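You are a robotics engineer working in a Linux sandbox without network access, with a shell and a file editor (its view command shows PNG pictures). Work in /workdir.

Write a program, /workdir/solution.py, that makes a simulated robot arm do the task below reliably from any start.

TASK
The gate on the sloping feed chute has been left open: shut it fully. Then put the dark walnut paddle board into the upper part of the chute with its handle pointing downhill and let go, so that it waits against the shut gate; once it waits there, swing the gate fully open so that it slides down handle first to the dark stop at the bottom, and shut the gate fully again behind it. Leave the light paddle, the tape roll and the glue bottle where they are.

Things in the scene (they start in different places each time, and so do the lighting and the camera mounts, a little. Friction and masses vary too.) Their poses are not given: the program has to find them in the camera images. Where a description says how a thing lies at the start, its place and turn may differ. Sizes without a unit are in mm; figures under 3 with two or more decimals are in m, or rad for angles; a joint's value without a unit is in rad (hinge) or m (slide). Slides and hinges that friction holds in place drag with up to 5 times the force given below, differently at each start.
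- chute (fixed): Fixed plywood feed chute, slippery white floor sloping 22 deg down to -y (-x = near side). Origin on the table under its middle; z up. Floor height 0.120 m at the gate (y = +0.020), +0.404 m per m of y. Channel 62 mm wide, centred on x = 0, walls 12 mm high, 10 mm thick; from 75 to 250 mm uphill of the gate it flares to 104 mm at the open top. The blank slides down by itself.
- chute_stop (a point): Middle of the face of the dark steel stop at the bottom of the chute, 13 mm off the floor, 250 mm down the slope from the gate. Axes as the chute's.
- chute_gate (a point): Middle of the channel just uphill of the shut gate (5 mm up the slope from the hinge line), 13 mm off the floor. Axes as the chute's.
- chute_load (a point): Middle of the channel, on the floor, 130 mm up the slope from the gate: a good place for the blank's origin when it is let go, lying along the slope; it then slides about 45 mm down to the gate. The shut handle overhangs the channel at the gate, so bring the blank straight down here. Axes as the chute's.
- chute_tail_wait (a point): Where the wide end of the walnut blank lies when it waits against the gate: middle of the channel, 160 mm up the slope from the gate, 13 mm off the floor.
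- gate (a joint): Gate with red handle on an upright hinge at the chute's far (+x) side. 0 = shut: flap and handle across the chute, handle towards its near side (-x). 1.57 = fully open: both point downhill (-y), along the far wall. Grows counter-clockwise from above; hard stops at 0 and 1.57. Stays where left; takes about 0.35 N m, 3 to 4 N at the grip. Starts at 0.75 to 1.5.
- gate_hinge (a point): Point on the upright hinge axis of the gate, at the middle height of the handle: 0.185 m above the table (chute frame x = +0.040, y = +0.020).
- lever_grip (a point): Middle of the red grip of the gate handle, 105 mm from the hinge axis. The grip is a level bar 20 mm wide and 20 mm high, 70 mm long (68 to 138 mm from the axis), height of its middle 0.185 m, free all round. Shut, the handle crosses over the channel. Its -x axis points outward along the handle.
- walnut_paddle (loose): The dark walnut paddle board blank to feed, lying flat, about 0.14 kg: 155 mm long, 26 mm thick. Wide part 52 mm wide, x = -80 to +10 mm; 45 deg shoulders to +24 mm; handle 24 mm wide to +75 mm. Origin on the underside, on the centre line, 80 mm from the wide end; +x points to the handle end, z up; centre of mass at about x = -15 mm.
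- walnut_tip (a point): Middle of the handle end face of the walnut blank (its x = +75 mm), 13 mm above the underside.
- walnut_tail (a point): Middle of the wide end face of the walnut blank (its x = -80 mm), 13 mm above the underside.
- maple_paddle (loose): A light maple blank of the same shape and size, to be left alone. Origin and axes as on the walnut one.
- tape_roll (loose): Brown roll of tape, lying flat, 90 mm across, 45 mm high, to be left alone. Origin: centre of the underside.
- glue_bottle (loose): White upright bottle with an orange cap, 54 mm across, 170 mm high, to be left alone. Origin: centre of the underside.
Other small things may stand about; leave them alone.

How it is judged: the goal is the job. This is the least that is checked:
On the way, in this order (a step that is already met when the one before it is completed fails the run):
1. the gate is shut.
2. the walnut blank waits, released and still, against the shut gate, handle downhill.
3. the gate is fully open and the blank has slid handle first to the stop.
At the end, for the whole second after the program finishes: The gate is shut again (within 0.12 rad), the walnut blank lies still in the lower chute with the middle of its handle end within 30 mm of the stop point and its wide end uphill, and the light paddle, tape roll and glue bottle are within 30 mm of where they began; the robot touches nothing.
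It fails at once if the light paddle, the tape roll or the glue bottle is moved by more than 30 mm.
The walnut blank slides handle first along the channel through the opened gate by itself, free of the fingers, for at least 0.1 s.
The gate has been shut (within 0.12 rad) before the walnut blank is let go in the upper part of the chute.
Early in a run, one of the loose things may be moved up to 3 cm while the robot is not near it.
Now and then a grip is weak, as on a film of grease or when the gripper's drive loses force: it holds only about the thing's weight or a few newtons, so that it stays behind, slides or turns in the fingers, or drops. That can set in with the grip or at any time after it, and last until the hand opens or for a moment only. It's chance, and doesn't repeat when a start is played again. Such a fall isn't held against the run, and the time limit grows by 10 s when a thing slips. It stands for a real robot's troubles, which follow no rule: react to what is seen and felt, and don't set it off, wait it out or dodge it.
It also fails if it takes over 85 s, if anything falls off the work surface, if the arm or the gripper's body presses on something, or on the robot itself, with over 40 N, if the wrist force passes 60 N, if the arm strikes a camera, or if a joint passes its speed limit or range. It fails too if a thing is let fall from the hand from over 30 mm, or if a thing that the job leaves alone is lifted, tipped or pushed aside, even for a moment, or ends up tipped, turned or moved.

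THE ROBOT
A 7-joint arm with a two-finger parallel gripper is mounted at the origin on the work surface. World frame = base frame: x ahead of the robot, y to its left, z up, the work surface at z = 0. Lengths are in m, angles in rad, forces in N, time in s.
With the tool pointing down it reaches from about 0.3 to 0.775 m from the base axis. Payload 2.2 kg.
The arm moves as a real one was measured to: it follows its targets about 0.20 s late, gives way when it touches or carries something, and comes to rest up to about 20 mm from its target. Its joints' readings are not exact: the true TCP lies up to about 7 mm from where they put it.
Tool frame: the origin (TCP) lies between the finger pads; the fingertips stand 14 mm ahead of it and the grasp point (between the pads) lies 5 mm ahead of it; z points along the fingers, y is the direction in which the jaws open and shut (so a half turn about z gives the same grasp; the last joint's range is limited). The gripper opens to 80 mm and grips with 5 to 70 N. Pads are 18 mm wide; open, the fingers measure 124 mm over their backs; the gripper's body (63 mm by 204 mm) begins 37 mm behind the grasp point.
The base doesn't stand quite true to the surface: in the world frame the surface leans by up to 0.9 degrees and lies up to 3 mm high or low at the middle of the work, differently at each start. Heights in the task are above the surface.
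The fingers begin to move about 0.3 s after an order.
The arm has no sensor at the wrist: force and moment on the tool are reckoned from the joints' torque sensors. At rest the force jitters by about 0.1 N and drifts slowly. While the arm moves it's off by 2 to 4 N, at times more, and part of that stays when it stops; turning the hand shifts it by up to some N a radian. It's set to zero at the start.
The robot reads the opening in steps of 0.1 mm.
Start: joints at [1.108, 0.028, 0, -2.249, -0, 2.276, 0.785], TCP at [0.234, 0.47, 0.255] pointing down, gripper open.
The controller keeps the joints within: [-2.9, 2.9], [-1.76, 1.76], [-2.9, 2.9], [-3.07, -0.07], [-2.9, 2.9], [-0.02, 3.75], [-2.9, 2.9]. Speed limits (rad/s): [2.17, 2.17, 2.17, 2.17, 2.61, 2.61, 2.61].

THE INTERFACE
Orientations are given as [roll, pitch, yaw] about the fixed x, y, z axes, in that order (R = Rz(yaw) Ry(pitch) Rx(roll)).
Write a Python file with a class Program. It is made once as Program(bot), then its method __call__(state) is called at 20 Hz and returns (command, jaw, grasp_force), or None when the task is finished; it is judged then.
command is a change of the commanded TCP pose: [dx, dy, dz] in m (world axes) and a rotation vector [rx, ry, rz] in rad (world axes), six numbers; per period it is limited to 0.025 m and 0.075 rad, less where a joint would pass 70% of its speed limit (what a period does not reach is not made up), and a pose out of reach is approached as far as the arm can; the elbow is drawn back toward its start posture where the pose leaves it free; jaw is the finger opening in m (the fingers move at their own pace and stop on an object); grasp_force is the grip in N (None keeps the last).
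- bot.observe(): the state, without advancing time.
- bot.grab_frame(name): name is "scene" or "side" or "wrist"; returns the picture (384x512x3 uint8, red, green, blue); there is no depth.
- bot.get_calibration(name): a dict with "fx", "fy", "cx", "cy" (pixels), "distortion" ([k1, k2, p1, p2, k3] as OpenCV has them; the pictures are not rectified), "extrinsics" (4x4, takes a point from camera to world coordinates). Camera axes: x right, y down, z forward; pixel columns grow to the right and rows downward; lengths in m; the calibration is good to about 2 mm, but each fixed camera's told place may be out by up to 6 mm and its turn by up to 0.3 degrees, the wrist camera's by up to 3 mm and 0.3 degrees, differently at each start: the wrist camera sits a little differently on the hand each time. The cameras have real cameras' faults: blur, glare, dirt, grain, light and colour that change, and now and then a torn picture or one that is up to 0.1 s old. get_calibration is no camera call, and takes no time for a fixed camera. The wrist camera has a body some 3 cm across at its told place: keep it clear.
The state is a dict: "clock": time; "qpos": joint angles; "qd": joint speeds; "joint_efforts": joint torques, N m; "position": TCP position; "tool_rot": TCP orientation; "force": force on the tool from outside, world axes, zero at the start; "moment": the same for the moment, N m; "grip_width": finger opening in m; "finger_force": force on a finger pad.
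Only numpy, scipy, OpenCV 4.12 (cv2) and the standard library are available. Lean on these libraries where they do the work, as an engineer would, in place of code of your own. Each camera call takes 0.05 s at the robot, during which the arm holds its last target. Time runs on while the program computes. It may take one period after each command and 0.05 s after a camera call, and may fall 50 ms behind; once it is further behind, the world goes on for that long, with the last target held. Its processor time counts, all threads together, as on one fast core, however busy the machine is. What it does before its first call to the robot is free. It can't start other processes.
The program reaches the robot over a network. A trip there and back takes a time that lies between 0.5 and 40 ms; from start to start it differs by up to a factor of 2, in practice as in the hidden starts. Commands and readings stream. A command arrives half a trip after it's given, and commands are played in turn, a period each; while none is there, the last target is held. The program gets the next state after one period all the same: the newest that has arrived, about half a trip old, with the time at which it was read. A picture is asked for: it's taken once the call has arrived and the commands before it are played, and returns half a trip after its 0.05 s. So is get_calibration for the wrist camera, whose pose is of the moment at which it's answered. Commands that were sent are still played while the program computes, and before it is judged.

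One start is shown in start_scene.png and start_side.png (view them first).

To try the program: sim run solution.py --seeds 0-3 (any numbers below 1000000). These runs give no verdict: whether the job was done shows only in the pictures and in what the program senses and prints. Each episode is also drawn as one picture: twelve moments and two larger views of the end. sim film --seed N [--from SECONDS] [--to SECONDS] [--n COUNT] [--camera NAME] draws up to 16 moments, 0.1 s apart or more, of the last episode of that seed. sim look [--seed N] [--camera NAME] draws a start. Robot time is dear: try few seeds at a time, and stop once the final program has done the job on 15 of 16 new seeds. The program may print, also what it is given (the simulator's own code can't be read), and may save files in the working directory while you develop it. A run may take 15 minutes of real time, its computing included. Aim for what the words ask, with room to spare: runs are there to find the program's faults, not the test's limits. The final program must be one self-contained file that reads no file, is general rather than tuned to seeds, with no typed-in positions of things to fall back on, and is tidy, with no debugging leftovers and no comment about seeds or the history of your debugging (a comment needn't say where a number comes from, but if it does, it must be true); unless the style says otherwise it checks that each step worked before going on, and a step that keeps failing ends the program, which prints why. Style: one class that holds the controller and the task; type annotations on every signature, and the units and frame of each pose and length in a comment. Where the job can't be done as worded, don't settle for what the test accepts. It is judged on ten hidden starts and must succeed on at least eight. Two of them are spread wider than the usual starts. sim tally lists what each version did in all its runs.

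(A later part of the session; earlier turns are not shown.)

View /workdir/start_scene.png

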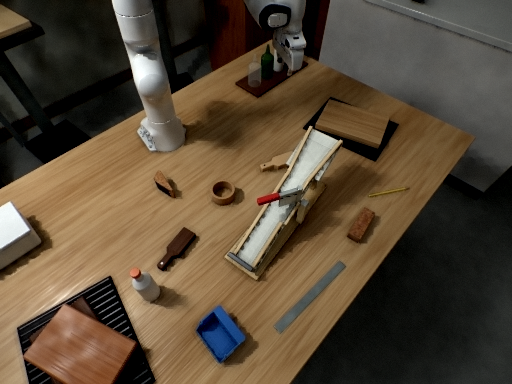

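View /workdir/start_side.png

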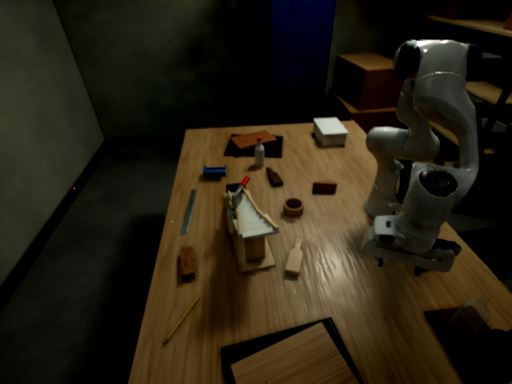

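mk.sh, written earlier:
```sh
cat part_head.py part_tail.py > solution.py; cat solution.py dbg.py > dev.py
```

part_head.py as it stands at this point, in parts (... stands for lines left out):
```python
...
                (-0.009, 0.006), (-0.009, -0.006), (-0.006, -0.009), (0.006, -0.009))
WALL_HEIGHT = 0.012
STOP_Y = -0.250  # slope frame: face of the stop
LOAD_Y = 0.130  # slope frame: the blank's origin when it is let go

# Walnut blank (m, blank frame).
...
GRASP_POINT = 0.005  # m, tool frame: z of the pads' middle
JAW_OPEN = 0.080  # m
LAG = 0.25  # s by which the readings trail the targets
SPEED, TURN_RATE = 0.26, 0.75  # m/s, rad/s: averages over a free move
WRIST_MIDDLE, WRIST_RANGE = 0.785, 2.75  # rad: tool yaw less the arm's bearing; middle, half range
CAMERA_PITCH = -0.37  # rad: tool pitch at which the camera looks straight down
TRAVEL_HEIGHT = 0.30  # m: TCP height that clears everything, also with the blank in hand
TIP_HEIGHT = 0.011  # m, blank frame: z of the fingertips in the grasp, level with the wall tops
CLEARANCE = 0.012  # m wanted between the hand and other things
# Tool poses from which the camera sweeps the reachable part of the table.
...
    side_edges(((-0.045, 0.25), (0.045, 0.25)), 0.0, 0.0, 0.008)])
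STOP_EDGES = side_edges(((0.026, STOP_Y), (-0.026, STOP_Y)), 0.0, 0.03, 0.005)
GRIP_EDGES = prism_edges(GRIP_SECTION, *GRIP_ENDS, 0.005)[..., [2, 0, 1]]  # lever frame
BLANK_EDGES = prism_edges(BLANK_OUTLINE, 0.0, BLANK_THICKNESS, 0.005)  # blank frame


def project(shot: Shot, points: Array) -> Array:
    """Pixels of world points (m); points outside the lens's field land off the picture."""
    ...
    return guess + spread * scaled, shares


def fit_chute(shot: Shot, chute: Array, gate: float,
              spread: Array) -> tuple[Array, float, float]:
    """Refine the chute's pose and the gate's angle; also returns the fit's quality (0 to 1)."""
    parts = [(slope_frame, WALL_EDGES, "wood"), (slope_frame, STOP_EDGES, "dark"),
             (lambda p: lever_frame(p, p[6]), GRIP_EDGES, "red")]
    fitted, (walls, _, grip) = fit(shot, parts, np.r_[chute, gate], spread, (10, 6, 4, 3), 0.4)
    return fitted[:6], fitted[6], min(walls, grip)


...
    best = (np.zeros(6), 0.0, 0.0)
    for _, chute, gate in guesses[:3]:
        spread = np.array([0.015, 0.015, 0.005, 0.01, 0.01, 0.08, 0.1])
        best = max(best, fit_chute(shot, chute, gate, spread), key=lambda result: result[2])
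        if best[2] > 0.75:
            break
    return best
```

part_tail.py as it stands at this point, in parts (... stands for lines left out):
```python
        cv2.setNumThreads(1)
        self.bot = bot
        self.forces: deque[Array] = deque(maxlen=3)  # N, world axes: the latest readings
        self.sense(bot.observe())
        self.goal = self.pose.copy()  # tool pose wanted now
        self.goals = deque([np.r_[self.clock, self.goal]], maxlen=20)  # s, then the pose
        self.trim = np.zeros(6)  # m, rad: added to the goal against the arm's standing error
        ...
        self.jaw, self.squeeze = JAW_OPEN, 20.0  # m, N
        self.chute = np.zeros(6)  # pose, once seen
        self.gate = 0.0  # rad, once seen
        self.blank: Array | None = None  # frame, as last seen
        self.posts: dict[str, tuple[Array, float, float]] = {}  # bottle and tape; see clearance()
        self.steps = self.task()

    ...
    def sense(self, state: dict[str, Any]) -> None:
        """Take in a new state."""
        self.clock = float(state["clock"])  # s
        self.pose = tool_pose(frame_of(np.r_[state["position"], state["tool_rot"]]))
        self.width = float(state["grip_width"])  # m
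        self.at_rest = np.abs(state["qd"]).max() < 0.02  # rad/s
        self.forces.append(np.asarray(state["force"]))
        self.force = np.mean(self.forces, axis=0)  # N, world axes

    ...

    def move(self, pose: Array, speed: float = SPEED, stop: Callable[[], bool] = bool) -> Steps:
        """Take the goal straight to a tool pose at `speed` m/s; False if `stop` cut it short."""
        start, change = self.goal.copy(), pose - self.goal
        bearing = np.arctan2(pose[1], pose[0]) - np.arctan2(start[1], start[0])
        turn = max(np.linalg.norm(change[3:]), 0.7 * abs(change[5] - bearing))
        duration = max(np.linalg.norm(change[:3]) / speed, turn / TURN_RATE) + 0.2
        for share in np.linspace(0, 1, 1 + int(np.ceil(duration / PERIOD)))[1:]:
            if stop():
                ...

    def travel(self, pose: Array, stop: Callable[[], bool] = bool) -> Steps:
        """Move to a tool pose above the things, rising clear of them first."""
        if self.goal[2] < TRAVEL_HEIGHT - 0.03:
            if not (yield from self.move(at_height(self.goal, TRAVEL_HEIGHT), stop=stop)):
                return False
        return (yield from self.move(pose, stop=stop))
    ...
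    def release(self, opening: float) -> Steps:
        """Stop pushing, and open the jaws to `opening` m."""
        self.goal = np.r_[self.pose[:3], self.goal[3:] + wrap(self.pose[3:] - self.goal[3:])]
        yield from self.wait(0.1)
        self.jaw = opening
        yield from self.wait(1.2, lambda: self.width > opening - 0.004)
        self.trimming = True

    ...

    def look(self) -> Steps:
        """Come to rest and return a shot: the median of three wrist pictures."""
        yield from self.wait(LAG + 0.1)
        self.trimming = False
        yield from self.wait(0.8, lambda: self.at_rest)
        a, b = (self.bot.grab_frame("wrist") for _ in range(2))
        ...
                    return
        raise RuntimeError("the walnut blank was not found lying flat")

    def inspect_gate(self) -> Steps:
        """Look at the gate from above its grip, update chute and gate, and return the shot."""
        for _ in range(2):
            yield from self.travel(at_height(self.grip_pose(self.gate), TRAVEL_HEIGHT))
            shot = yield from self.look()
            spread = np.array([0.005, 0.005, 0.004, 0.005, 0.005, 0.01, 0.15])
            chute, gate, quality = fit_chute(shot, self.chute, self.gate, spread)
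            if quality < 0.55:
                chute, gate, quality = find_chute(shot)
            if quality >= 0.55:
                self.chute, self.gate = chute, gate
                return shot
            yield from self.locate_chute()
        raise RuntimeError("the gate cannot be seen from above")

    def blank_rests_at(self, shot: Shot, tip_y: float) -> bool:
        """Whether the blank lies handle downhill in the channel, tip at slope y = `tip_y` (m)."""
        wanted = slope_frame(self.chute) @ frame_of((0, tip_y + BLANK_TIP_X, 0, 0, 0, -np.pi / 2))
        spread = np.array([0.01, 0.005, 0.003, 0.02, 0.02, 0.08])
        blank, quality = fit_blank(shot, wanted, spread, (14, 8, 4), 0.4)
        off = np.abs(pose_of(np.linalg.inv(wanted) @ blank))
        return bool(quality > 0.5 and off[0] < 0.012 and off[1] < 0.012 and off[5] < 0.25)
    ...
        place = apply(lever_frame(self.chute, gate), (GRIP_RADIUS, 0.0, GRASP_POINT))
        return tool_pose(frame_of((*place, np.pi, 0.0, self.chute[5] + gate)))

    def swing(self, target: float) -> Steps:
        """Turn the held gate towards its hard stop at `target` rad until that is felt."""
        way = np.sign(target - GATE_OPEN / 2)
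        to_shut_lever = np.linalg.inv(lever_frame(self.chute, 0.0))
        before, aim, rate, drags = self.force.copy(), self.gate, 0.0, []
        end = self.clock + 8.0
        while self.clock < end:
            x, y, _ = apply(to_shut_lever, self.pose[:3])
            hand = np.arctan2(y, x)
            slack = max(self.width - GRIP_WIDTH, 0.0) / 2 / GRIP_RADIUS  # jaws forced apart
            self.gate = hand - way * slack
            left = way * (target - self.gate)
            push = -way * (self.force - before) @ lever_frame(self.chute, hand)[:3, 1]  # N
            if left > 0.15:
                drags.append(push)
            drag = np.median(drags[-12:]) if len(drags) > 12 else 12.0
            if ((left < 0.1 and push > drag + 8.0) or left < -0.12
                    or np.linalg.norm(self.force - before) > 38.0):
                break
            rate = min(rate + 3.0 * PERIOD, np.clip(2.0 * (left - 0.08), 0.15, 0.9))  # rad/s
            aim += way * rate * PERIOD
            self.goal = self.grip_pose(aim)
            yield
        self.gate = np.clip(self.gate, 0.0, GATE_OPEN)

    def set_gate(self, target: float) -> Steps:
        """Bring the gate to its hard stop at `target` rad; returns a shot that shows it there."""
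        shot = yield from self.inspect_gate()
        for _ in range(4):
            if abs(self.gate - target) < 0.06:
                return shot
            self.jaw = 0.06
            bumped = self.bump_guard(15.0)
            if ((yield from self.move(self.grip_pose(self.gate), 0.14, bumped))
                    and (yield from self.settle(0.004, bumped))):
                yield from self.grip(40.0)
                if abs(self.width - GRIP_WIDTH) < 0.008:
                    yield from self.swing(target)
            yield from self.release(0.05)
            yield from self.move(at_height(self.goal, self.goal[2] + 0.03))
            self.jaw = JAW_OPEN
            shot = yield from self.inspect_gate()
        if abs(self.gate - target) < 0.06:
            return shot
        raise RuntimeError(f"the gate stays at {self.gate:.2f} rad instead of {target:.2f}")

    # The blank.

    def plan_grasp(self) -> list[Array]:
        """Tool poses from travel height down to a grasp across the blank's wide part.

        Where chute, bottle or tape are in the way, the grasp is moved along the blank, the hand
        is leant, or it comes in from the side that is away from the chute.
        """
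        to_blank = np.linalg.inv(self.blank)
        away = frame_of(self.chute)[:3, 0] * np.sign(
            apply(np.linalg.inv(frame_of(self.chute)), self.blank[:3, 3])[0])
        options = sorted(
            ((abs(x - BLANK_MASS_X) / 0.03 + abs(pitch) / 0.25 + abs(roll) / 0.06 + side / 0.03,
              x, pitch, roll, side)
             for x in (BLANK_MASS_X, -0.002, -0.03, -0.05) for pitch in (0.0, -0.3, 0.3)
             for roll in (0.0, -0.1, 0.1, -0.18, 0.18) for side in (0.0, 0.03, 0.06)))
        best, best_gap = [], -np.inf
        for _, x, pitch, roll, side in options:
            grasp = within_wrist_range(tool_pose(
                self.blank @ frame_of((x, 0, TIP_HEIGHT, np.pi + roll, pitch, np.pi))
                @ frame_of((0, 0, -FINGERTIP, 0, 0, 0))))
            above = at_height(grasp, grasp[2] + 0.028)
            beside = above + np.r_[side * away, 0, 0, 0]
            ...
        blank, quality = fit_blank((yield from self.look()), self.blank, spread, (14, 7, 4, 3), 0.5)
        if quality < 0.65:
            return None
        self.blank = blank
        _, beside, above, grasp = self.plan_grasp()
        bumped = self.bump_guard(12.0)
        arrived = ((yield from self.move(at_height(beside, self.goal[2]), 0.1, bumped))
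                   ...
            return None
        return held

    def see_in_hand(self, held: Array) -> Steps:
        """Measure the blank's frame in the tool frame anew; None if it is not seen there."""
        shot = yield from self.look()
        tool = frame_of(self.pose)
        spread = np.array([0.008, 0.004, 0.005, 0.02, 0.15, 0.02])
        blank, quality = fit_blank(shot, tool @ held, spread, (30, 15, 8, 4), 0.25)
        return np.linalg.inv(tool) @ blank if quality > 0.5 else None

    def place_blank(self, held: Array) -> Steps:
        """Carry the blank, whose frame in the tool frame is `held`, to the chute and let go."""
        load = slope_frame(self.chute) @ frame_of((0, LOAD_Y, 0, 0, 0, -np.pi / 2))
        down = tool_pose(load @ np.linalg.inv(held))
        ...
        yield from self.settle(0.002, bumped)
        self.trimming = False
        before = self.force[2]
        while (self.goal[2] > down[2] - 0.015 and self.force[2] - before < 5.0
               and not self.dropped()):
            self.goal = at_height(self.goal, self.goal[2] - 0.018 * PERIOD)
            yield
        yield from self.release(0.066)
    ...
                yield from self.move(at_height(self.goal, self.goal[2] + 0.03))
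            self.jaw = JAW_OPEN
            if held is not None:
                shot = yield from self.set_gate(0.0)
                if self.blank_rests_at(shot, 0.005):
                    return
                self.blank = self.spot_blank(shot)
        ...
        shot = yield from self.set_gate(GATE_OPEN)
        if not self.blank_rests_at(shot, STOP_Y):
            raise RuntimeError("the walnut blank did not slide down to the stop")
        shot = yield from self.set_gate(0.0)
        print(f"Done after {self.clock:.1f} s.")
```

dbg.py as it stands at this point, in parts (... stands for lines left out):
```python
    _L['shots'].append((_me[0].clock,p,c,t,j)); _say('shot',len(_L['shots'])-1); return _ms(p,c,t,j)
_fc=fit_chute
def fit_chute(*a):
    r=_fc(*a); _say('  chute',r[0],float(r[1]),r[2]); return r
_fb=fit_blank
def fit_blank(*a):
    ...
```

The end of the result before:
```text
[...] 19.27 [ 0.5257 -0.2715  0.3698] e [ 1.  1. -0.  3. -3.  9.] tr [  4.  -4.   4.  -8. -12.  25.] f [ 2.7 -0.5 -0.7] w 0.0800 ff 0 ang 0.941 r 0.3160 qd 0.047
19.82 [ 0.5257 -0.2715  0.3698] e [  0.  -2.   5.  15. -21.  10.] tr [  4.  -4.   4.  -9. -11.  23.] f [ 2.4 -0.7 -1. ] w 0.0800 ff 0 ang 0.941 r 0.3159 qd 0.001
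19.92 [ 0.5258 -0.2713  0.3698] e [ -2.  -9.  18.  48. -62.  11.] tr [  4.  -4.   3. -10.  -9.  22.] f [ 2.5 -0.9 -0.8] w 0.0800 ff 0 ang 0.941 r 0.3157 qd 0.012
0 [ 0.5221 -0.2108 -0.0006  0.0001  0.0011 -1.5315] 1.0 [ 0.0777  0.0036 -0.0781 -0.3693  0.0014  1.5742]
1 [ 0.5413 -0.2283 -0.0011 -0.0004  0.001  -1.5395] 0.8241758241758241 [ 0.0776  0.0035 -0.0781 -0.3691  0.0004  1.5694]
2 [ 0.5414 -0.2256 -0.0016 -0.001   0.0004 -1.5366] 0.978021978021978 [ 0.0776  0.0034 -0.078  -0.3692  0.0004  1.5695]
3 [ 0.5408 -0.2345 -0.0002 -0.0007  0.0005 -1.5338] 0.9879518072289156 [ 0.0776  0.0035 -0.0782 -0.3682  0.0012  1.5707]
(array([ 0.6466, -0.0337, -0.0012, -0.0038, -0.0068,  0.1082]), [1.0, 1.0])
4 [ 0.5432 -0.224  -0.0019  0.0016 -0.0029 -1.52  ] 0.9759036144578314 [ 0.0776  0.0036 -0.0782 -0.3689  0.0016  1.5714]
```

```bash
cd /workdir; cat > ed.py <<'E'
class Ed:
    def __init__(s,f): s.f=f; s.s=open(f).read()
    def rep(s,a,b):
        assert s.s.count(a)==1,(s.s.count(a),a)
        s.s=s.s.replace(a,b); open(s.f,'w').write(s.s)
    def span(s,a,b,new):
        i=s.s.index(a); j=s.s.index(b,i) if b else len(s.s)
        s.s=s.s[:i]+new+s.s[j:]; open(s.f,'w').write(s.s)
H=Ed('/workdir/part_head.py'); T=Ed('/workdir/part_tail.py')
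E
python3 - <<'E'
from ed import *
H.rep('''0.005)  # blank frame
''','''0.005)  # blank frame
BLANK_EDGES[:, 0] -= 0.0005 * BLANK_EDGES[:, 2:].sum(axis=1)  # its edges are rounded off
''')
H.rep('''LOAD_Y = 0.130  #''','''WAIT_Y = 0.014  # slope frame: the blank's tip when its top edge leans on the shut flap
LOAD_Y = 0.138  #''')
H.rep("TIP_HEIGHT = 0.011","TIP_HEIGHT = 0.012")
H.rep("SPEED, TURN_RATE = 0.26, 0.75","SPEED, TURN_RATE = 0.3, 0.85")
H.rep('''def fit_chute(shot: Shot, chute: Array, gate: float,
              spread: Array) -> tuple[Array, float, float]:
    """Refine the chute's pose and the gate's angle; also returns the fit's quality (0 to 1)."""''','''def fit_chute(shot: Shot, chute: Array, gate: float,
              spread: Array) -> tuple[Array, float, float, float]:
    """Refine the chute's pose and the gate's angle.

    Also returns how well the walls and the grip fit (0 to 1).
    """''')
H.rep("fitted[6], min(walls, grip)","fitted[6], walls, grip")
H.rep('''        best = max(best, fit_chute(shot, chute, gate, spread), key=lambda result: result[2])
''','''        chute, gate, *qualities = fit_chute(shot, chute, gate, spread)
        best = max(best, (chute, gate, min(qualities)), key=lambda result: result[2])
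''')
T.rep('''        self.sense(bot.observe())
''','''        self.pose = np.zeros(6)  # tool pose as read
        self.sense(bot.observe())
''')
T.rep('''        self.pose = tool_pose(frame_of(np.r_[state["position"], state["tool_rot"]]))
''','''        pose = tool_pose(frame_of(np.r_[state["position"], state["tool_rot"]]))
        step = np.abs(wrap(pose - self.pose))
        self.pose, self.at_rest = pose, step[:3].max() < 0.0005 and step[3:].max() < 0.001
''')
T.rep('''        self.at_rest = np.abs(state["qd"]).max() < 0.02  # rad/s
''','')
T.rep('''        if self.goal[2] < TRAVEL_HEIGHT - 0.03:
''','''        if self.goal[2] < TRAVEL_HEIGHT - 0.05:
''')
T.rep("self.width > opening - 0.004","self.width > opening - 0.006")
T.rep('''        yield from self.wait(0.1)
        self.jaw = opening''','''        self.jaw = opening''')
T.rep('''        yield from self.wait(LAG + 0.1)
''','''        yield from self.wait(LAG)
''')
T.rep('''        self.blank: Array | None = None  # frame, as last seen
''','''        self.view: Shot = {}  # the latest shot from above the gate
        self.blank: Array | None = None  # frame, as last seen
''')
T.span("    def inspect_gate(","    def blank_rests_at",'''    def inspect_gate(self) -> Steps:
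        """Measure the gate's angle from above its grip, and the chute's pose if it shows well."""
        for _ in range(2):
            yield from self.travel(at_height(self.grip_pose(self.gate), TRAVEL_HEIGHT))
            self.view = yield from self.look()
            spread = np.array([0.005, 0.005, 0.004, 0.004, 0.004, 0.004, 0.3])
            for gate in (self.gate, *np.linspace(0.0, GATE_OPEN, 9)):
                chute, gate, walls, grip = fit_chute(self.view, self.chute, gate, spread)
                if grip > 0.7 and walls > 0.35:
                    self.gate = gate
                    if walls > 0.8:
                        self.chute = chute
                    return
            yield from self.locate_chute()
        raise RuntimeError("the gate cannot be seen from above")

''')
T.rep("def blank_rests_at(self, shot: Shot, tip_y","def blank_rests_at(self, tip_y")
T.rep("fit_blank(shot, wanted, spread","fit_blank(self.view, wanted, spread")
T.span("    def swing(","    # The blank.",'''    def swing(self, target: float) -> Steps:
        """Turn the held gate towards its hard stop at `target` rad until it goes no further.

        The arm is soft, so its goal runs ahead along the arc by as much as the hinge's drag asks.
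        """
        way = np.sign(target - GATE_OPEN / 2)
        to_shut_lever = np.linalg.inv(lever_frame(self.chute, 0.0))
        strained = self.bump_guard(35.0)
        aim, rate, angles = self.gate, 0.0, []  # rad, rad/s, rad
        while not strained():
            x, y, _ = apply(to_shut_lever, self.pose[:3])
            hand = np.arctan2(y, x)
            slack = max(self.width - GRIP_WIDTH, 0.0) / 2 / GRIP_RADIUS  # jaws forced apart
            self.gate = hand - way * slack
            angles.append(self.gate)
            left, lead = way * (target - self.gate), way * (aim - hand)
            moved = abs(angles[-1] - angles[0]) > 0.05
            stalled = len(angles) > 8 and abs(angles[-1] - angles[-8]) < 0.012
            if (stalled and left < 0.1 and (moved or lead > 0.5)) or left < -0.15 or lead > 0.9:
                break
            rate = min(rate + 3.0 * PERIOD, np.clip(2.4 * (left - 0.05), 0.28, 1.0))
            aim += way * rate * PERIOD
            ahead = hand + way * min(lead, rate * LAG)
            self.goal = self.grip_pose(ahead)
            self.goal[:3] += (aim - ahead) * GRIP_RADIUS * lever_frame(self.chute, ahead)[:3, 1]
            yield
        self.gate = np.clip(self.gate, 0.0, GATE_OPEN)

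    def set_gate(self, target: float) -> Steps:
        """Bring the gate, just inspected, to its hard stop at `target` rad, and see it there."""
        tries = 0
        while abs(self.gate - target) > 0.07:
            if tries == 3:
                raise RuntimeError(f"the gate stays at {self.gate:.2f} rad, not {target:.2f}")
            tries += 1
            self.jaw = 0.05
            bumped = self.bump_guard(12.0)
            if ((yield from self.move(self.grip_pose(self.gate), 0.16, bumped))
                    and (yield from self.settle(0.004, bumped))):
                yield from self.grip(40.0)
                if abs(self.width - GRIP_WIDTH) < 0.008:
                    yield from self.swing(target)
            yield from self.release(max(0.046, self.width + 0.01))
            yield from self.move(at_height(self.goal, self.goal[2] + 0.06))
            self.jaw = JAW_OPEN
            yield from self.inspect_gate()

''')
T.rep("frame_of((x, 0, TIP_HEIGHT, np.pi + roll, pitch, np.pi))","frame_of((x, 0, TIP_HEIGHT + abs(roll) / 80, np.pi + roll, pitch, np.pi))")
T.span("        self.blank = blank\n        _, beside","    def see_in_hand",'''        shift = (blank - self.blank)[:2, 3]  # m: the far view's error, which the posts share
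        self.posts = {name: (place + shift, *size) for name, (place, *size) in self.posts.items()}
        self.blank = blank
        _, beside, above, grasp = self.plan_grasp()
        bumped = self.bump_guard(10.0)
        arrived = ((yield from self.move(at_height(beside, self.goal[2]), 0.1, bumped))
                   and (yield from self.move(beside, 0.14, bumped))
                   and (yield from self.move(above, 0.08, bumped))
                   and (yield from self.settle(0.004, bumped))
                   and (yield from self.move(grasp, 0.06, bumped))
                   and (yield from self.settle(0.002, bumped)))
        if arrived:
            yield from self.grip(50.0)
            if self.dropped():
                yield from self.release(JAW_OPEN)
        held = np.linalg.inv(frame_of(self.pose)) @ self.blank
        held[1, 3] = 0.0  # the jaws centre it
        self.trimming = True
        if self.goal[2] < above[2]:
            yield from self.move(above, 0.1)
        yield from self.move(beside, 0.1)
        return None if self.dropped() else held

''')
T.rep('''        start, change = self.goal.copy(), pose - self.goal
''','''        start, change = self.goal.copy(), pose - self.goal
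        if np.abs(change).max() < 1e-4:
            return True
''')
T.rep('''        spread = np.array([0.008, 0.004, 0.005, 0.02, 0.15, 0.02])
        blank, quality = fit_blank(shot, tool @ held, spread, (30, 15, 8, 4), 0.25)
        return np.linalg.inv(tool) @ blank if quality > 0.5 else None
''','''        spread = np.array([0.008, 0.004, 0.005, 0.02, 0.15, 0.02])
        blank, quality = fit_blank(shot, tool @ held, spread, (30, 15, 8, 4), 0.25)
        held = np.linalg.inv(tool) @ blank
        held[1, 3] = 0.0  # the jaws centre it
        return held if quality > 0.5 else None
''')
T.rep("self.goal[2] - 0.018 * PERIOD","self.goal[2] - 0.025 * PERIOD")
T.rep("down[2] - 0.015 and self.force[2] - before < 5.0","down[2] - 0.016 and self.force[2] - before < 4.0")
T.span('''                shot = yield from self.set_gate(0.0)
                if self''',None,'''                yield from self.inspect_gate()
                yield from self.set_gate(0.0)
                if self.blank_rests_at(WAIT_Y):
                    return
                self.blank = self.spot_blank(self.view)
        raise RuntimeError("the walnut blank could not be brought to wait at the gate")

    def confirm_delivery(self) -> Steps:
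        """Check from above the gate that the blank lies at the stop, with a second look if not."""
        if not self.blank_rests_at(STOP_Y):
            yield from self.wait(1.0)
            yield from self.inspect_gate()
            if not self.blank_rests_at(STOP_Y):
                raise RuntimeError("the walnut blank does not lie at the stop")

    def task(self) -> Steps:
        """The whole job."""
        yield from self.locate_chute()
        yield from self.inspect_gate()
        yield from self.set_gate(0.0)
        yield from self.load_blank()
        yield from self.set_gate(GATE_OPEN)
        yield from self.confirm_delivery()
        yield from self.set_gate(0.0)
        yield from self.confirm_delivery()
        print(f"Done after {self.clock:.1f} s.")
''')
E
sed -i "s/r\[0\],float(r\[1\]),r\[2\])/r[0],float(r[1]),r[2],r[3])/" dbg.py
sh mk.sh; mkdir -p old; mv runs/* old/; time sim run dev.py --seeds 0,2,103,109; tail -n 100 runs/*.txt
```

```text
seed 0: ran (58.03 s, 2.04 s of it while the program computed)
  peaks (forces smoothed over 0.04 s; joint_speed as a share of its limit): {'wrist_N': 27.26, 'joint_speed': 0.58}
  printed:
    Giving up after 56.2 s: the gate cannot be seen from above
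    /workdir/runs/r_22666992
seed 2: ran (47.01 s, 0.24 s of it while the program computed)
  peaks (forces smoothed over 0.04 s; joint_speed as a share of its limit): {'wrist_N': 22.78, 'joint_speed': 0.51}
  printed:
    Done after 45.5 s.
    /workdir/runs/r_22653611
seed 103: ran (48.47 s, 0.59 s of it while the program computed)
  peaks (forces smoothed over 0.04 s; joint_speed as a share of its limit): {'wrist_N': 25.75, 'joint_speed': 0.51}
  printed:
    Done after 47.0 s.
    /workdir/runs/r_22657134
seed 109: ran (56.65 s, 0.38 s of it while the program computed)
  peaks (forces smoothed over 0.04 s; joint_speed as a share of its limit): {'wrist_N': 24.66, 'joint_speed': 0.5}
  printed:
    Done after 55.1 s.
    /workdir/runs/r_22672946
seed 0 drawn, picture: /workdir/pics/film_12_0.png
seed 2 drawn, picture: /workdir/pics/film_12_2.png
seed 103 drawn, picture: /workdir/pics/film_12_103.png
seed 109 drawn, picture: /workdir/pics/film_12_109.png
4 run
==> runs/r_22653611.txt <==
3.1 shot 0
3.1   chute [0.5432 0.0638 0.0023 0.0018 0.0008 0.0825] 0.8738 0.9661 1.0
3.1   blank [ 0.4393 -0.3038  0.0005  0.0005  0.0017 -2.6646] 0.98 d [-0.     -0.0013 -0.0018  0.0005  0.0017 -0.0466]
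5.5 shot 1
5.5   chute [ 0.543   0.0591  0.0016 -0.0009  0.0007  0.0805] 0.8709 0.8961 0.8333
6.8 > grip 40.0
7.7 < grip  w 0.02 f [-5.4 -0.5  2.4] err [-0.0011  0.0023  0.0003  0.0087  0.0148  0.0127] gate 0.8709
7.7 > swing 0.0
9.9 < swing  w 0.0205 f [ -5.2 -12.8  -0.4] err [-0.0068 -0.0299  0.0007 -0.0133  0.0213  0.0681] gate 0.0
9.9 > release 0.046
10.5 < release  w 0.0435 f [-0.7 -2.7 -2.1] err [ 0.     -0.0003 -0.0001 -0.0036 -0.0003  0.0147] gate 0.0
11.9 shot 2
11.9   chute [ 0.5403  0.0624  0.0027 -0.0051 -0.0008  0.0828] -0.0045 0.9798 0.8611
14.3 shot 3
14.3   blank [ 0.4509 -0.3072  0.002   0.     -0.0002 -2.6659] 1.0 d [ 0.0022 -0.0045 -0.0008  0.     -0.0002 -0.0479]
14.3 > pick_blank
14.3 plan [-0.05    0.      0.026   3.1416  0.      3.1416] side [0. 0.] {'bottle': [0.501, -0.427], 'tape': [0.363, -0.133]}
16.7 shot 4
16.7   blank [ 0.4545 -0.2979 -0.0036  0.0014  0.0069 -2.6576] 0.97 d [-0.0075 -0.0066 -0.0055  0.0014  0.0071  0.0083]
16.7 plan [-0.05    0.      0.026  -3.1416  0.     -3.1416] side [0. 0.] {'bottle': [0.504, -0.418], 'tape': [0.366, -0.124]}
19.6 > grip 50.0
20.5 < grip  w 0.0518 f [-1.1 -1.1 -1.6] err [ 0.0019  0.0002 -0.0009  0.0045 -0.0073 -0.0068] gate -0.0045
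21.0 < pick_blank [-0.0519  0.      0.0247 -3.1372  0.0073  3.1348] w 0.0518 f [-0.9 -0.7 -2.2] err [ 0.0053 -0.002  -0.023  -0.0067 -0.0107 -0.0044] gate -0.0045
21.0 > place_blank
24.5 > see_in_hand
25.0 shot 5
25.0   blank [ 0.5293  0.208   0.2088 -0.0111  0.3711 -1.5091] 0.87 d [ 0.0012  0.0002 -0.0016  0.0078 -0.005  -0.0132]
25.0 < see_in_hand [-0.0532  0.      0.0263 -3.1293  0.0122 -3.1351] w 0.0518 f [ 1.3 -1.9 -0.7] err [ 0.0018 -0.002  -0.0031  0.0146  0.0027 -0.0073] gate -0.0045
27.4 > release 0.066
27.8 < release  w 0.0605 f [-6.9 -4.   3.6] err [-0.0036  0.0011 -0.0017  0.0065 -0.0011  0.0013] gate -0.0045
27.8 < place_blank  w 0.0605 f [-6.9 -4.   3.6] err [-0.0036  0.0011 -0.0017  0.0065 -0.0011  0.0013] gate -0.0045
31.3 shot 6
31.3   chute [ 0.5402  0.062   0.0028 -0.0084 -0.0012  0.0827] 0.0017 0.9802 0.8611
31.3   blank [ 0.5342  0.1654  0.1549 -0.0061  0.379  -1.4932] 0.88 d [ 0.0004  0.0028 -0.0002 -0.0053  0.0034 -0.0051]
33.0 > grip 40.0
33.9 < grip  w 0.0199 f [-1.5 -1.   1.1] err [-0.0018  0.0025  0.0015 -0.0038 -0.0015  0.0017] gate 0.0017
33.9 > swing 1.57
36.6 < swing  w 0.0204 f [-20.7  -3.5   3.9] err [-0.0371 -0.006  -0.0001  0.0425 -0.0179 -0.066 ] gate 1.57
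36.6 > release 0.046
37.2 < release  w 0.0435 f [1.  0.1 0.1] err [-0.0005 -0.0002 -0.0004  0.0076 -0.0094 -0.0111] gate 1.57
38.5 shot 7
38.5   chute [ 0.5453  0.0592 -0.0007 -0.0088 -0.0003  0.0803] 1.5624 0.5833 0.9444
38.5   blank [ 0.5552 -0.0806  0.0619 -0.0002  0.3802 -1.5215] 0.64 d [ 0.0002  0.0032  0.0039  0.0109  0.0048 -0.0315]
39.9 > grip 40.0
40.7 < grip  w 0.0199 f [-2.6  0.4  1. ] err [ 0.0027  0.0013  0.0008 -0.0087 -0.0142 -0.0007] gate 1.5624
40.7 > swing 0.0
43.5 < swing  w 0.0204 f [  1.1 -16.1   1.8] err [-0.001  -0.0363  0.0023 -0.0207  0.008   0.0383] gate 0.0
43.5 > release 0.046
44.1 < release  w 0.0435 f [ 0.1 -2.1 -0.1] err [-0.     -0.0005 -0.0001 -0.0061 -0.0003  0.0017] gate 0.0
45.5 shot 8
45.5   chute [ 0.54    0.0622  0.0021 -0.0105 -0.0011  0.0814] 0.0059 0.9798 0.8611
45.5   blank [ 0.5476 -0.0812  0.0561  0.0009  0.3773 -1.4901] 0.77 d [ 0.0025 -0.004  -0.0012  0.0001  0.0038 -0.0011]

==> runs/r_22657134.txt <==
3.1 shot 0
3.1   chute [ 0.6044 -0.0064  0.0014 -0.0061  0.0067  0.0703] 1.2009 0.9237 1.0
3.1   blank [ 0.4578  0.1378  0.0001 -0.0001 -0.0011 -1.5852] 1.0 d [ 0.0022 -0.0022 -0.0013 -0.0001 -0.0011 -0.0144]
5.9 shot 1
5.9   chute [ 0.6051 -0.0115 -0.001  -0.008   0.0065  0.068 ] 1.2019 0.803 0.8889
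7.2 > grip 40.0
8.1 < grip  w 0.0203 f [-2.9 -1.2  1.6] err [-0.0002  0.0012 -0.0004  0.0179 -0.0015  0.0088] gate 1.2019
8.1 > swing 0.0
10.7 < swing  w 0.0207 f [ -7.8 -14.2  -1. ] err [-0.0122 -0.0342 -0.0007 -0.0181  0.0379  0.068 ] gate 0.0
10.7 > release 0.046
11.3 < release  w 0.0435 f [-2.4 -2.2 -0.5] err [-0.     -0.0012 -0.     -0.0044  0.0006  0.0164] gate 0.0
13.0 shot 2
13.0   chute [ 0.602  -0.0096  0.0022 -0.0085  0.0067  0.0665] -0.027 0.9798 0.8333
15.7 shot 3
15.7   blank [ 0.4446  0.1213  0.001   0.0005 -0.0001 -1.5933] 1.0 d [-0.0013 -0.0004 -0.0011  0.0005 -0.0001 -0.0225]
15.7 > pick_blank
15.7 plan [-0.0541 -0.0014  0.0266  3.0416  0.3    -3.1416] side [-0.0299 -0.002 ] {'tape': [0.413, 0.003]}
18.5 shot 4
18.5   blank [ 0.4412  0.1318 -0.0038  0.0067  0.009  -1.5761] 0.96 d [-0.0104 -0.0036 -0.0048  0.0061  0.0091  0.0172]
18.5 plan [-0.0541 -0.0014  0.0266  3.0416  0.3     3.1416] side [-0.0299 -0.002 ] {'tape': [0.409, 0.014]}
21.8 > grip 50.0
22.7 < grip  w 0.0525 f [-3.2 -0.  -0.6] err [ 0.0017  0.0011 -0.001   0.0003  0.005  -0.0054] gate -0.027
23.7 < pick_blank [-0.045   0.      0.0407  3.0387 -0.304  -3.1159] w 0.0525 f [ 0.1  0.7 -2.2] err [ 0.0194  0.0044 -0.0078  0.0036 -0.0051  0.0144] gate -0.027
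23.7 > place_blank
26.0 > see_in_hand
26.5 shot 5
26.5   blank [ 0.593   0.1372  0.2111 -0.0105  0.3639 -1.5262] 0.78 d [ 0.0019 -0.0008  0.      0.0146  0.0011 -0.0118]
26.5 < see_in_hand [-0.0469  0.      0.0412  3.0496 -0.3039 -3.1034] w 0.0525 f [-0.5  0.9 -1.3] err [ 0.001   0.0002 -0.0013  0.0125  0.0123 -0.0026] gate -0.027
28.8 > release 0.066
29.2 < release  w 0.0617 f [ 0.1 -0.5  0.9] err [ 0.0006 -0.0002 -0.0003 -0.0023 -0.0041 -0.0007] gate -0.027
29.2 < place_blank  w 0.0617 f [ 0.1 -0.5  0.9] err [ 0.0006 -0.0002 -0.0003 -0.0023 -0.0041 -0.0007] gate -0.027
32.6 shot 6
32.6   chute [ 0.6016 -0.009   0.0029 -0.0076  0.0067  0.0664] -0.0257 0.9208 0.8333
32.6   blank [ 0.5939  0.0981  0.1499 -0.0246  0.3754 -1.5349] 0.8 d [-0.0014 -0.0016 -0.0065 -0.0071 -0.0006 -0.0259]
34.5 > grip 40.0
35.3 < grip  w 0.02 f [-4.2 -1.6  2.1] err [-0.0028  0.0035  0.0007  0.0018 -0.0011 -0.0064] gate -0.0257
35.3 > swing 1.57
38.0 < swing  w 0.0207 f [-22.8   0.5   5. ] err [-0.0393 -0.0003  0.0011  0.0843 -0.0278 -0.0657] gate 1.57
38.0 > release 0.046
38.6 < release  w 0.0437 f [-1.2  0.7 -0.8] err [-0.0009  0.     -0.0013  0.0129 -0.0063 -0.008 ] gate 1.57
40.0 shot 7
40.0   chute [ 0.6068 -0.0091  0.0004 -0.0089  0.0069  0.0651] 1.5418 0.5424 0.8889
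40.0   blank [ 0.6129 -0.1502  0.0574 -0.0183  0.3778 -1.5331] 0.54 d [ 0.0001  0.0015 -0.001  -0.0015  0.0017 -0.0242]
41.4 > grip 40.0
42.2 < grip  w 0.0199 f [-2.1 -0.5 -0.7] err [ 0.0025  0.0006  0.0002 -0.011  -0.0026  0.0058] gate 1.5418
42.2 > swing 0.0
45.0 < swing  w 0.0207 f [ -2.7 -13.6  -2.2] err [-0.0083 -0.029  -0.0006 -0.0231  0.0191  0.045 ] gate 0.0
45.0 > release 0.046
45.6 < release  w 0.0437 f [-2.  -1.4 -0.3] err [-0.      0.0002 -0.     -0.0076 -0.0007 -0.0025] gate 0.0
47.0 shot 8
47.0   chute [ 0.602  -0.0087  0.0033 -0.0078  0.0066  0.0666] -0.0225 0.9596 0.8333
47.0   blank [ 0.6083 -0.1511  0.0559  0.0014  0.3681 -1.4909] 0.86 d [ 0.0017 -0.0036 -0.0025  0.0026 -0.0081  0.0148]

==> runs/r_22666992.txt <==
6.6 > grip 40.0
7.5 < grip  w 0.02 f [-0.3  0.6 -0.8] err [ 0.0027  0.0012 -0.0014  0.0168 -0.0005  0.0213] gate 1.0405
7.5 > swing 0.0
9.9 < swing  w 0.0201 f [ -0.8 -21.3  -1.4] err [-0.0106 -0.0397 -0.0012 -0.0232  0.0168  0.0466] gate 0.0
9.9 > release 0.046
10.5 < release  w 0.0438 f [ 3.4 -4.2 -0. ] err [-0.     -0.0002 -0.0003 -0.0034  0.0002  0.0083] gate 0.0
11.7 shot 2
11.7   chute [ 0.6425 -0.0762  0.0071 -0.0009  0.0085 -0.1982] -0.0073 0.5657 0.8333
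15.3 shot 3
15.3   blank [ 0.4588 -0.1836  0.0062  0.0008  0.0005 -1.0107] 0.98 d [-0.0018 -0.0003 -0.0002  0.0008  0.0005  0.0365]
15.3 > pick_blank
15.3 plan [-0.015  -0.      0.026  -3.1416  0.      3.1416] side [0. 0.] {'bottle': [0.609, -0.049], 'tape': [0.369, -0.002]}
17.4 shot 4
17.4   blank [ 0.4608 -0.1728  0.0031  0.0006  0.0053 -0.9967] 1.0 d [-0.0081  0.0074 -0.0031 -0.0002  0.0048  0.014 ]
17.4 plan [-0.015  -0.      0.026  -3.1416  0.      3.1416] side [0. 0.] {'bottle': [0.611, -0.038], 'tape': [0.371, 0.009]}
20.0 > grip 50.0
20.9 < grip  w 0.0517 f [-5.  -1.1 -0.9] err [ 0.0017  0.0002 -0.0006  0.0029  0.0026  0.0031] gate -0.0073
21.4 < pick_blank [-0.0142  0.      0.0255 -3.1387 -0.0026 -3.1385] w 0.0517 f [-5.8 -0.1 -1.8] err [ 0.0055 -0.0013 -0.0222 -0.005   0.0113  0.0021] gate -0.0073
21.4 > place_blank
24.3 > see_in_hand
24.8 shot 5
24.8   blank [ 0.6802  0.0702  0.2188 -0.0191  0.285  -1.7917] 0.89 d [-0.0016  0.0008  0.0039 -0.0004 -0.0842  0.0015]
24.8 < see_in_hand [-0.0126  0.      0.0216 -3.1391  0.0816 -3.1397] w 0.0517 f [-4.1  1.6  0.5] err [ 0.004  -0.0004 -0.0035  0.0099  0.0137 -0.0205] gate -0.0073
27.0 > release 0.066
27.5 < release  w 0.0617 f [-1.2  0.9  1.6] err [ 0.0007 -0.0005  0.0008 -0.0043 -0.0019  0.0007] gate -0.0073
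27.5 < place_blank  w 0.0617 f [-1.2  0.9  1.6] err [ 0.0007 -0.0005  0.0008 -0.0043 -0.0019  0.0007] gate -0.0073
30.9 shot 6
30.9   chute [ 0.6424 -0.0763  0.0067 -0.0022  0.0084 -0.1983] -0.0048 0.6337 0.7778
30.9   blank [ 0.6666  0.024   0.1585 -0.0049  0.3855 -1.7699] 0.86 d [ 0.0027  0.0006 -0.0003  0.0034  0.0025  0.0043]
32.3 > grip 40.0
33.2 < grip  w 0.0199 f [ 2.  -3.1  1.2] err [-0.001  -0.      0.0034 -0.0073  0.004  -0.0042] gate -0.0048
33.2 > swing 1.57
35.9 < swing  w 0.0203 f [-28.9   5.8   5.1] err [-0.0416  0.009   0.0033  0.075  -0.0175 -0.0515] gate 1.5628
35.9 > release 0.046
36.5 < release  w 0.0403 f [-2.5  1.2 -0.1] err [-0.0003 -0.0003 -0.0002  0.0103 -0.0047 -0.0032] gate 1.5628
37.8 shot 7
37.8   chute [ 0.6466 -0.0804  0.0043 -0.0013  0.0092 -0.2009] 1.5433 0.339 0.9167
37.8   chute [ 0.648  -0.0787  0.0081 -0.0016  0.01   -0.2009] 0.0 0.3621 0.0
37.8   chute [ 0.648  -0.0786  0.0081 -0.0016  0.0099 -0.2008] 0.1962 0.3621 0.0
37.8   chute [ 0.648  -0.0786  0.0081 -0.0016  0.0099 -0.2008] 0.3925 0.3621 0.0
37.8   chute [ 0.648  -0.0786  0.0081 -0.0016  0.0099 -0.2008] 0.5888 0.3621 0.0
37.8   chute [ 0.648  -0.0786  0.0081 -0.0016  0.0099 -0.2008] 0.785 0.3621 0.0
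37.8   chute [ 0.648  -0.0786  0.0081 -0.0016  0.0099 -0.2008] 0.9812 0.3621 0.0
37.8   chute [ 0.648  -0.0788  0.008  -0.0017  0.0099 -0.201 ] 1.119 0.3621 0.0556
37.8   chute [ 0.6477 -0.0799  0.0076 -0.0009  0.0098 -0.2011] 1.3771 0.3621 0.1944
37.8   chute [ 0.6466 -0.0804  0.0043 -0.0013  0.0092 -0.2009] 1.5434 0.339 0.9167
40.7 shot 8
40.7   chute [ 0.6451 -0.0759  0.0063 -0.006   0.0077 -0.1949] 1.5294 0.8305 0.8333
40.7   blank [ 0.742  -0.2202  0.0058  0.0001  0.0001  1.6781] 0.36 d [ 0.0048  0.003  -0.0004  0.0001  0.0001  0.1073]
40.7   blank [ 0.745  -0.2848  0.0055 -0.      0.0002 -1.4741] 0.27 d [ 0.0048 -0.     -0.0008 -0.      0.0002  0.0967]
40.7   blank [ 0.6191 -0.2471  0.0074 -0.0001  0.0011 -1.9896] 0.66 d [ 0.0023  0.0003  0.0011 -0.0001  0.0011  0.1048]
40.7   blank [ 0.3717 -0.5256  0.0062  0.      0.0005  1.5604] 0.43 d [ 0.0041 -0.0024 -0.0001  0.      0.0005 -0.185 ]
40.7   blank [ 0.6109 -0.2175  0.06   -0.0157  0.3753 -1.7891] 0.84 d [ 0.009  -0.0015 -0.0002  0.0001 -0.0024 -0.019 ]
43.5 shot 9
43.5   chute [ 0.6461 -0.0816  0.0037 -0.0062  0.0079 -0.1966] 1.5424 0.3548 1.0
43.5   blank [ 0.616  -0.2194  0.063   0.0022  0.3758 -1.7577] 0.56 d [ 0.0037 -0.0012  0.0029  0.0064 -0.0022  0.0102]
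44.8 > grip 40.0
45.6 < grip  w 0.02 f [-5.7  0.4 -0.6] err [ 0.0001 -0.0001 -0.0004  0.0168 -0.0036  0.0022] gate 1.5424
45.6 > swing 0.0
48.5 < swing  w 0.0201 f [ -3.9 -19.4   0.4] err [-0.0168 -0.0415  0.0003 -0.0255  0.0229  0.0512] gate 0.0
48.5 > release 0.046
49.1 < release  w 0.0438 f [ 4.3 -2.6  0.4] err [-0.0002 -0.0009 -0.0002 -0.0053  0.0007  0.0095] gate 0.0
50.3 shot 10
50.3   chute [ 0.6465 -0.0907  0.0218 -0.0029  0.0074 -0.1924] -0.1313 0.4845 0.25
50.3   chute [ 0.6465 -0.0907  0.0218 -0.0029  0.0074 -0.1924] -0.1313 0.4845 0.25
50.3   chute [ 0.6459 -0.0934  0.0199 -0.0023  0.0073 -0.1926] -0.0223 0.4848 0.25
50.3   chute [ 0.6456 -0.0941  0.019  -0.0022  0.0074 -0.1929] 0.3925 0.4848 0.0
50.3   chute [ 0.6456 -0.0941  0.019  -0.0022  0.0074 -0.1929] 0.5888 0.4848 0.0
50.3   chute [ 0.6456 -0.0941  0.019  -0.0022  0.0074 -0.1929] 0.7651 0.4848 0.0278
50.3   chute [ 0.6457 -0.094   0.0188 -0.0019  0.0073 -0.1927] 0.8259 0.4646 0.0278
50.3   chute [ 0.6457 -0.094   0.0187 -0.0019  0.0072 -0.1926] 1.0786 0.4747 0.0278
50.3   chute [ 0.6456 -0.0941  0.019  -0.0022  0.0074 -0.1929] 1.3738 0.4848 0.0
50.3   chute [ 0.6458 -0.094   0.0192 -0.0023  0.0073 -0.1925] 1.6163 0.4848 0.0833
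52.3 shot 11
52.3   chute [ 0.6461 -0.0746  0.0053 -0.0072  0.0067 -0.1966] 0.0361 0.8051 0.75
52.3   chute [ 0.646  -0.0747  0.0054 -0.0066  0.0069 -0.1959] 0.0335 0.8051 0.7778
52.3   blank [ 0.6192 -0.2468  0.0063 -0.0004  0.0004 -2.0798] 0.57 d [ 0.002   0.0003  0.0009 -0.0004  0.0004  0.0146]
52.3   blank [ 0.3716 -0.5221  0.0051  0.      0.0003  1.4977] 0.45 d [ 0.0079  0.0034 -0.0003  0.      0.0003 -0.0731]
52.3   blank [ 0.6499 -0.1922  0.0065  0.0004  0.0007  1.1065] 0.46 d [0.0024 0.0015 0.0011 0.0004 0.0007 0.0593]
52.3   blank [ 0.6391 -0.314   0.0051 -0.0001  0.0001 -0.2296] 0.4 d [ 0.0047  0.0134 -0.0003 -0.0001  0.0001  0.1194]
52.3   blank [ 0.612  -0.217   0.06   -0.0151  0.3746 -1.7901] 0.82 d [ 0.0093 -0.0011  0.0009 -0.0001 -0.0025 -0.0192]
54.2 shot 12
54.2   chute [ 0.6482 -0.0897  0.0204 -0.0066  0.0061 -0.1922] -0.1094 0.4124 0.3611
54.2   chute [ 0.6481 -0.0898  0.0205 -0.0065  0.0062 -0.1924] -0.1101 0.4124 0.3333
54.2   chute [ 0.646  -0.0939  0.0198 -0.0026  0.0065 -0.1939] -0.0214 0.4949 0.2222
54.2   chute [ 0.6459 -0.0945  0.0193 -0.0026  0.0065 -0.1939] 0.3925 0.4848 0.0
54.2   chute [ 0.6459 -0.0945  0.0193 -0.0026  0.0065 -0.1939] 0.5888 0.4848 0.0
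54.2   chute [ 0.6459 -0.0945  0.0193 -0.0026  0.0065 -0.194 ] 0.7491 0.4848 0.0278
54.2   chute [ 0.646  -0.0944  0.0192 -0.0026  0.0062 -0.1934] 0.8097 0.4949 0.0278
54.2   chute [ 0.6459 -0.0945  0.0193 -0.0026  0.0065 -0.1939] 1.0296 0.4848 0.0278
54.2   chute [ 0.6459 -0.0945  0.0193 -0.0026  0.0065 -0.1939] 1.4226 0.4848 0.0278
54.2   chute [ 0.6459 -0.0945  0.0193 -0.0026  0.0064 -0.1938] 1.603 0.4848 0.0278
56.2 shot 13
56.2   chute [ 0.6478 -0.0719  0.0014 -0.0034  0.0061 -0.1986] 0.0592 0.7712 0.75
56.2   chute [ 0.646  -0.0739  0.0044 -0.0051  0.0064 -0.1967] 0.0381 0.7797 0.7778
56.2   blank [ 0.6206 -0.2472  0.0056 -0.0002  0.0011 -2.0175] 0.58 d [ 0.0016  0.0016  0.0012 -0.0002  0.0011  0.0769]
56.2   blank [ 0.374  -0.5247  0.0043  0.0001  0.0005  1.5836] 0.43 d [ 0.0053  0.001  -0.0001  0.0001  0.0005  0.0128]
56.2   blank [ 0.6302 -0.3243  0.0033  0.0001 -0.0002 -0.4182] 0.22 d [ 0.0047  0.0024 -0.0011  0.0001 -0.0002 -0.0691]
56.2   blank [ 0.5795 -0.3025  0.0035  0.0002 -0.0009  2.5622] 0.4 d [ 0.0085 -0.0038 -0.0009  0.0002 -0.0009 -0.0558]
56.2   blank [ 0.6125 -0.2174  0.0581 -0.0134  0.376  -1.7874] 0.84 d [ 0.0055 -0.0002  0.0006 -0.     -0.0027 -0.0162]

==> runs/r_22672946.txt <==
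3.1 shot 0
3.1   chute [ 0.5711  0.0247  0.0052 -0.0082  0.0009 -0.1803] 1.1967 0.9661 1.0
3.1   blank [ 0.4724  0.2542  0.0035 -0.0001 -0.0027 -1.6041] 0.88 d [ 0.0008 -0.0026 -0.0017 -0.0001 -0.0027 -0.0333]
5.5 shot 1
5.5   chute [ 0.571   0.0227  0.0026 -0.0108  0.0004 -0.1819] 1.1854 0.8154 0.8889
6.8 > grip 40.0
7.7 < grip  w 0.0205 f [-6.4 -0.2  3.7] err [-0.0004  0.0015  0.0003  0.0142  0.0068  0.0131] gate 1.1854
7.7 > swing 0.0
10.3 < swing  w 0.0205 f [-10.3  -8.4   1.1] err [-0.0205 -0.0253 -0.0005 -0.0201  0.0234  0.0642] gate 0.0
10.3 > release 0.046
10.8 < release  w 0.0403 f [ 0.6  0.8 -0.2] err [-0.0002 -0.0003 -0.0002 -0.0045  0.0005  0.0144] gate 0.0
12.1 shot 2
12.1   chute [ 0.5666  0.0229  0.0045 -0.0151 -0.0007 -0.1798] -0.0286 0.97 0.8056
15.0 shot 3
15.0   blank [ 0.4563  0.2533  0.0043  0.0008  0.0001 -1.6225] 0.95 d [ 0.0017 -0.0037 -0.0002  0.0008  0.0001 -0.0517]
15.0 > pick_blank
15.0 plan [-0.03    0.      0.026   3.1416  0.      3.1416] side [-0.0295  0.0054] {'tape': [0.418, 0.049]}
17.2 shot 4
17.2   blank [ 0.4494  0.2572 -0.0009  0.0046  0.0071 -1.6076] 0.97 d [-0.0035 -0.0071 -0.0052  0.0038  0.007   0.0149]
17.2 plan [-0.015   0.      0.026  -3.1416  0.      3.1416] side [-0.0295  0.0054] {'tape': [0.411, 0.053]}
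20.4 > grip 50.0
21.2 < grip  w 0.052 f [-1.9 -0.9  1.6] err [ 0.0008  0.0002 -0.0004  0.0063  0.0077  0.0025] gate -0.0286
22.2 < pick_blank  w 0.0004 f [-0.5 -2.9 -0. ] err [ 0.0225 -0.0028 -0.0057 -0.005   0.002   0.016 ] gate -0.0286
24.4 shot 5
24.4   blank [ 0.4657  0.2555  0.0039 -0.0012 -0.0002 -1.6151] 0.99 d [-0.0005 -0.0043 -0.0005 -0.0012 -0.0002 -0.0443]
24.4 > pick_blank
24.4 plan [-0.03    0.      0.026  -3.1416  0.      3.1416] side [-0.059   0.0107] {'tape': [0.422, 0.048]}
26.6 shot 6
26.6   blank [ 0.4612  0.2574 -0.0036  0.003   0.0025 -1.6041] 0.95 d [-0.0017 -0.0046 -0.0075  0.0043  0.0026  0.0109]
26.6 plan [-0.05   -0.      0.026   3.1416  0.      3.1416] side [-0.0295  0.0054] {'tape': [0.417, 0.049]}
30.0 > grip 50.0
30.9 < grip  w 0.0518 f [-1.  -2.1  1.6] err [ 0.0009  0.0001 -0.0003  0.0055  0.0087  0.0024] gate -0.0286
31.9 < pick_blank [-0.0499  0.      0.0262 -3.1361 -0.0087 -3.1392] w 0.0517 f [-1.3 -2.7 -0.9] err [ 0.022  -0.0018 -0.0079 -0.0026  0.0008  0.0153] gate -0.0286
31.9 > place_blank
34.3 > see_in_hand
34.8 shot 7
34.8   blank [ 0.5961  0.1719  0.2112 -0.0125  0.3689 -1.7542] 0.83 d [-0.001   0.002  -0.0016 -0.0021  0.0114 -0.0017]
34.8 < see_in_hand [-0.0489  0.      0.0278 -3.1382 -0.02   -3.1376] w 0.0517 f [ 0.2 -2.9 -0.3] err [ 0.0008  0.0002 -0.0019  0.0105  0.0112 -0.0019] gate -0.0286
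37.2 > release 0.066
37.6 < release  w 0.0617 f [-1.7 -3.8  1.3] err [ 0.0007 -0.0004  0.0008 -0.0022 -0.0054 -0.0013] gate -0.0286
37.6 < place_blank  w 0.0617 f [-1.7 -3.8  1.3] err [ 0.0007 -0.0004  0.0008 -0.0022 -0.0054 -0.0013] gate -0.0286
41.0 shot 8
41.0   chute [ 0.5666  0.0224  0.0057 -0.0182 -0.0007 -0.1803] -0.0243 0.9703 0.8333
41.0   blank [ 0.5891  0.1279  0.155  -0.0048  0.3675 -1.7487] 0.83 d [-0.0016  0.0033 -0.0029 -0.0062  0.0017  0.002 ]
42.9 > grip 40.0
43.7 < grip  w 0.02 f [-2.1  3.   1. ] err [-0.0008  0.0054  0.0005 -0.0004 -0.0094  0.0015] gate -0.0243
43.7 > swing 1.57
46.4 < swing  w 0.0207 f [-22.5   4.5   3.4] err [-0.0374  0.015   0.0002  0.0704 -0.0182 -0.0491] gate 1.5482
46.4 > release 0.046
46.9 < release  w 0.0405 f [-0.8 -1.2 -1. ] err [-0.0007  0.0002 -0.0008  0.0118 -0.0004 -0.0025] gate 1.5482
48.2 shot 9
48.2   chute [ 0.5716  0.024   0.0021 -0.0198 -0.0001 -0.1825] 1.5335 0.5 0.8333
48.2   blank [ 0.5414 -0.1104  0.0621 -0.0201  0.3549 -1.776 ] 0.73 d [-0.0054 -0.0009 -0.0027 -0.0118 -0.0109 -0.0236]
49.5 > grip 40.0
50.4 < grip  w 0.02 f [-3.1 -1.4  2.2] err [ 0.     -0.0005  0.0006  0.0051 -0.0099 -0.0001] gate 1.5335
50.4 > swing 0.0
53.2 < swing  w 0.0207 f [-7.6 -8.7  3.2] err [-0.0189 -0.0216  0.0005 -0.0193  0.0255  0.0501] gate 0.0
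53.2 > release 0.046
53.8 < release  w 0.0404 f [ 1.5 -1.8  0.4] err [-0.0007 -0.0004 -0.0003 -0.0048  0.0022  0.0043] gate 0.0
55.1 shot 10
55.1   chute [ 0.5666  0.0229  0.0051 -0.0202 -0.0006 -0.1809] -0.0179 0.9495 0.8333
55.1   blank [ 0.5371 -0.1154  0.062   0.0015  0.3553 -1.7457] 0.79 d [ 0.0003 -0.0042 -0.0003 -0.0012 -0.0084  0.0054]

real	1m15.982s
user	0m0.032s
sys	0m0.011s
```

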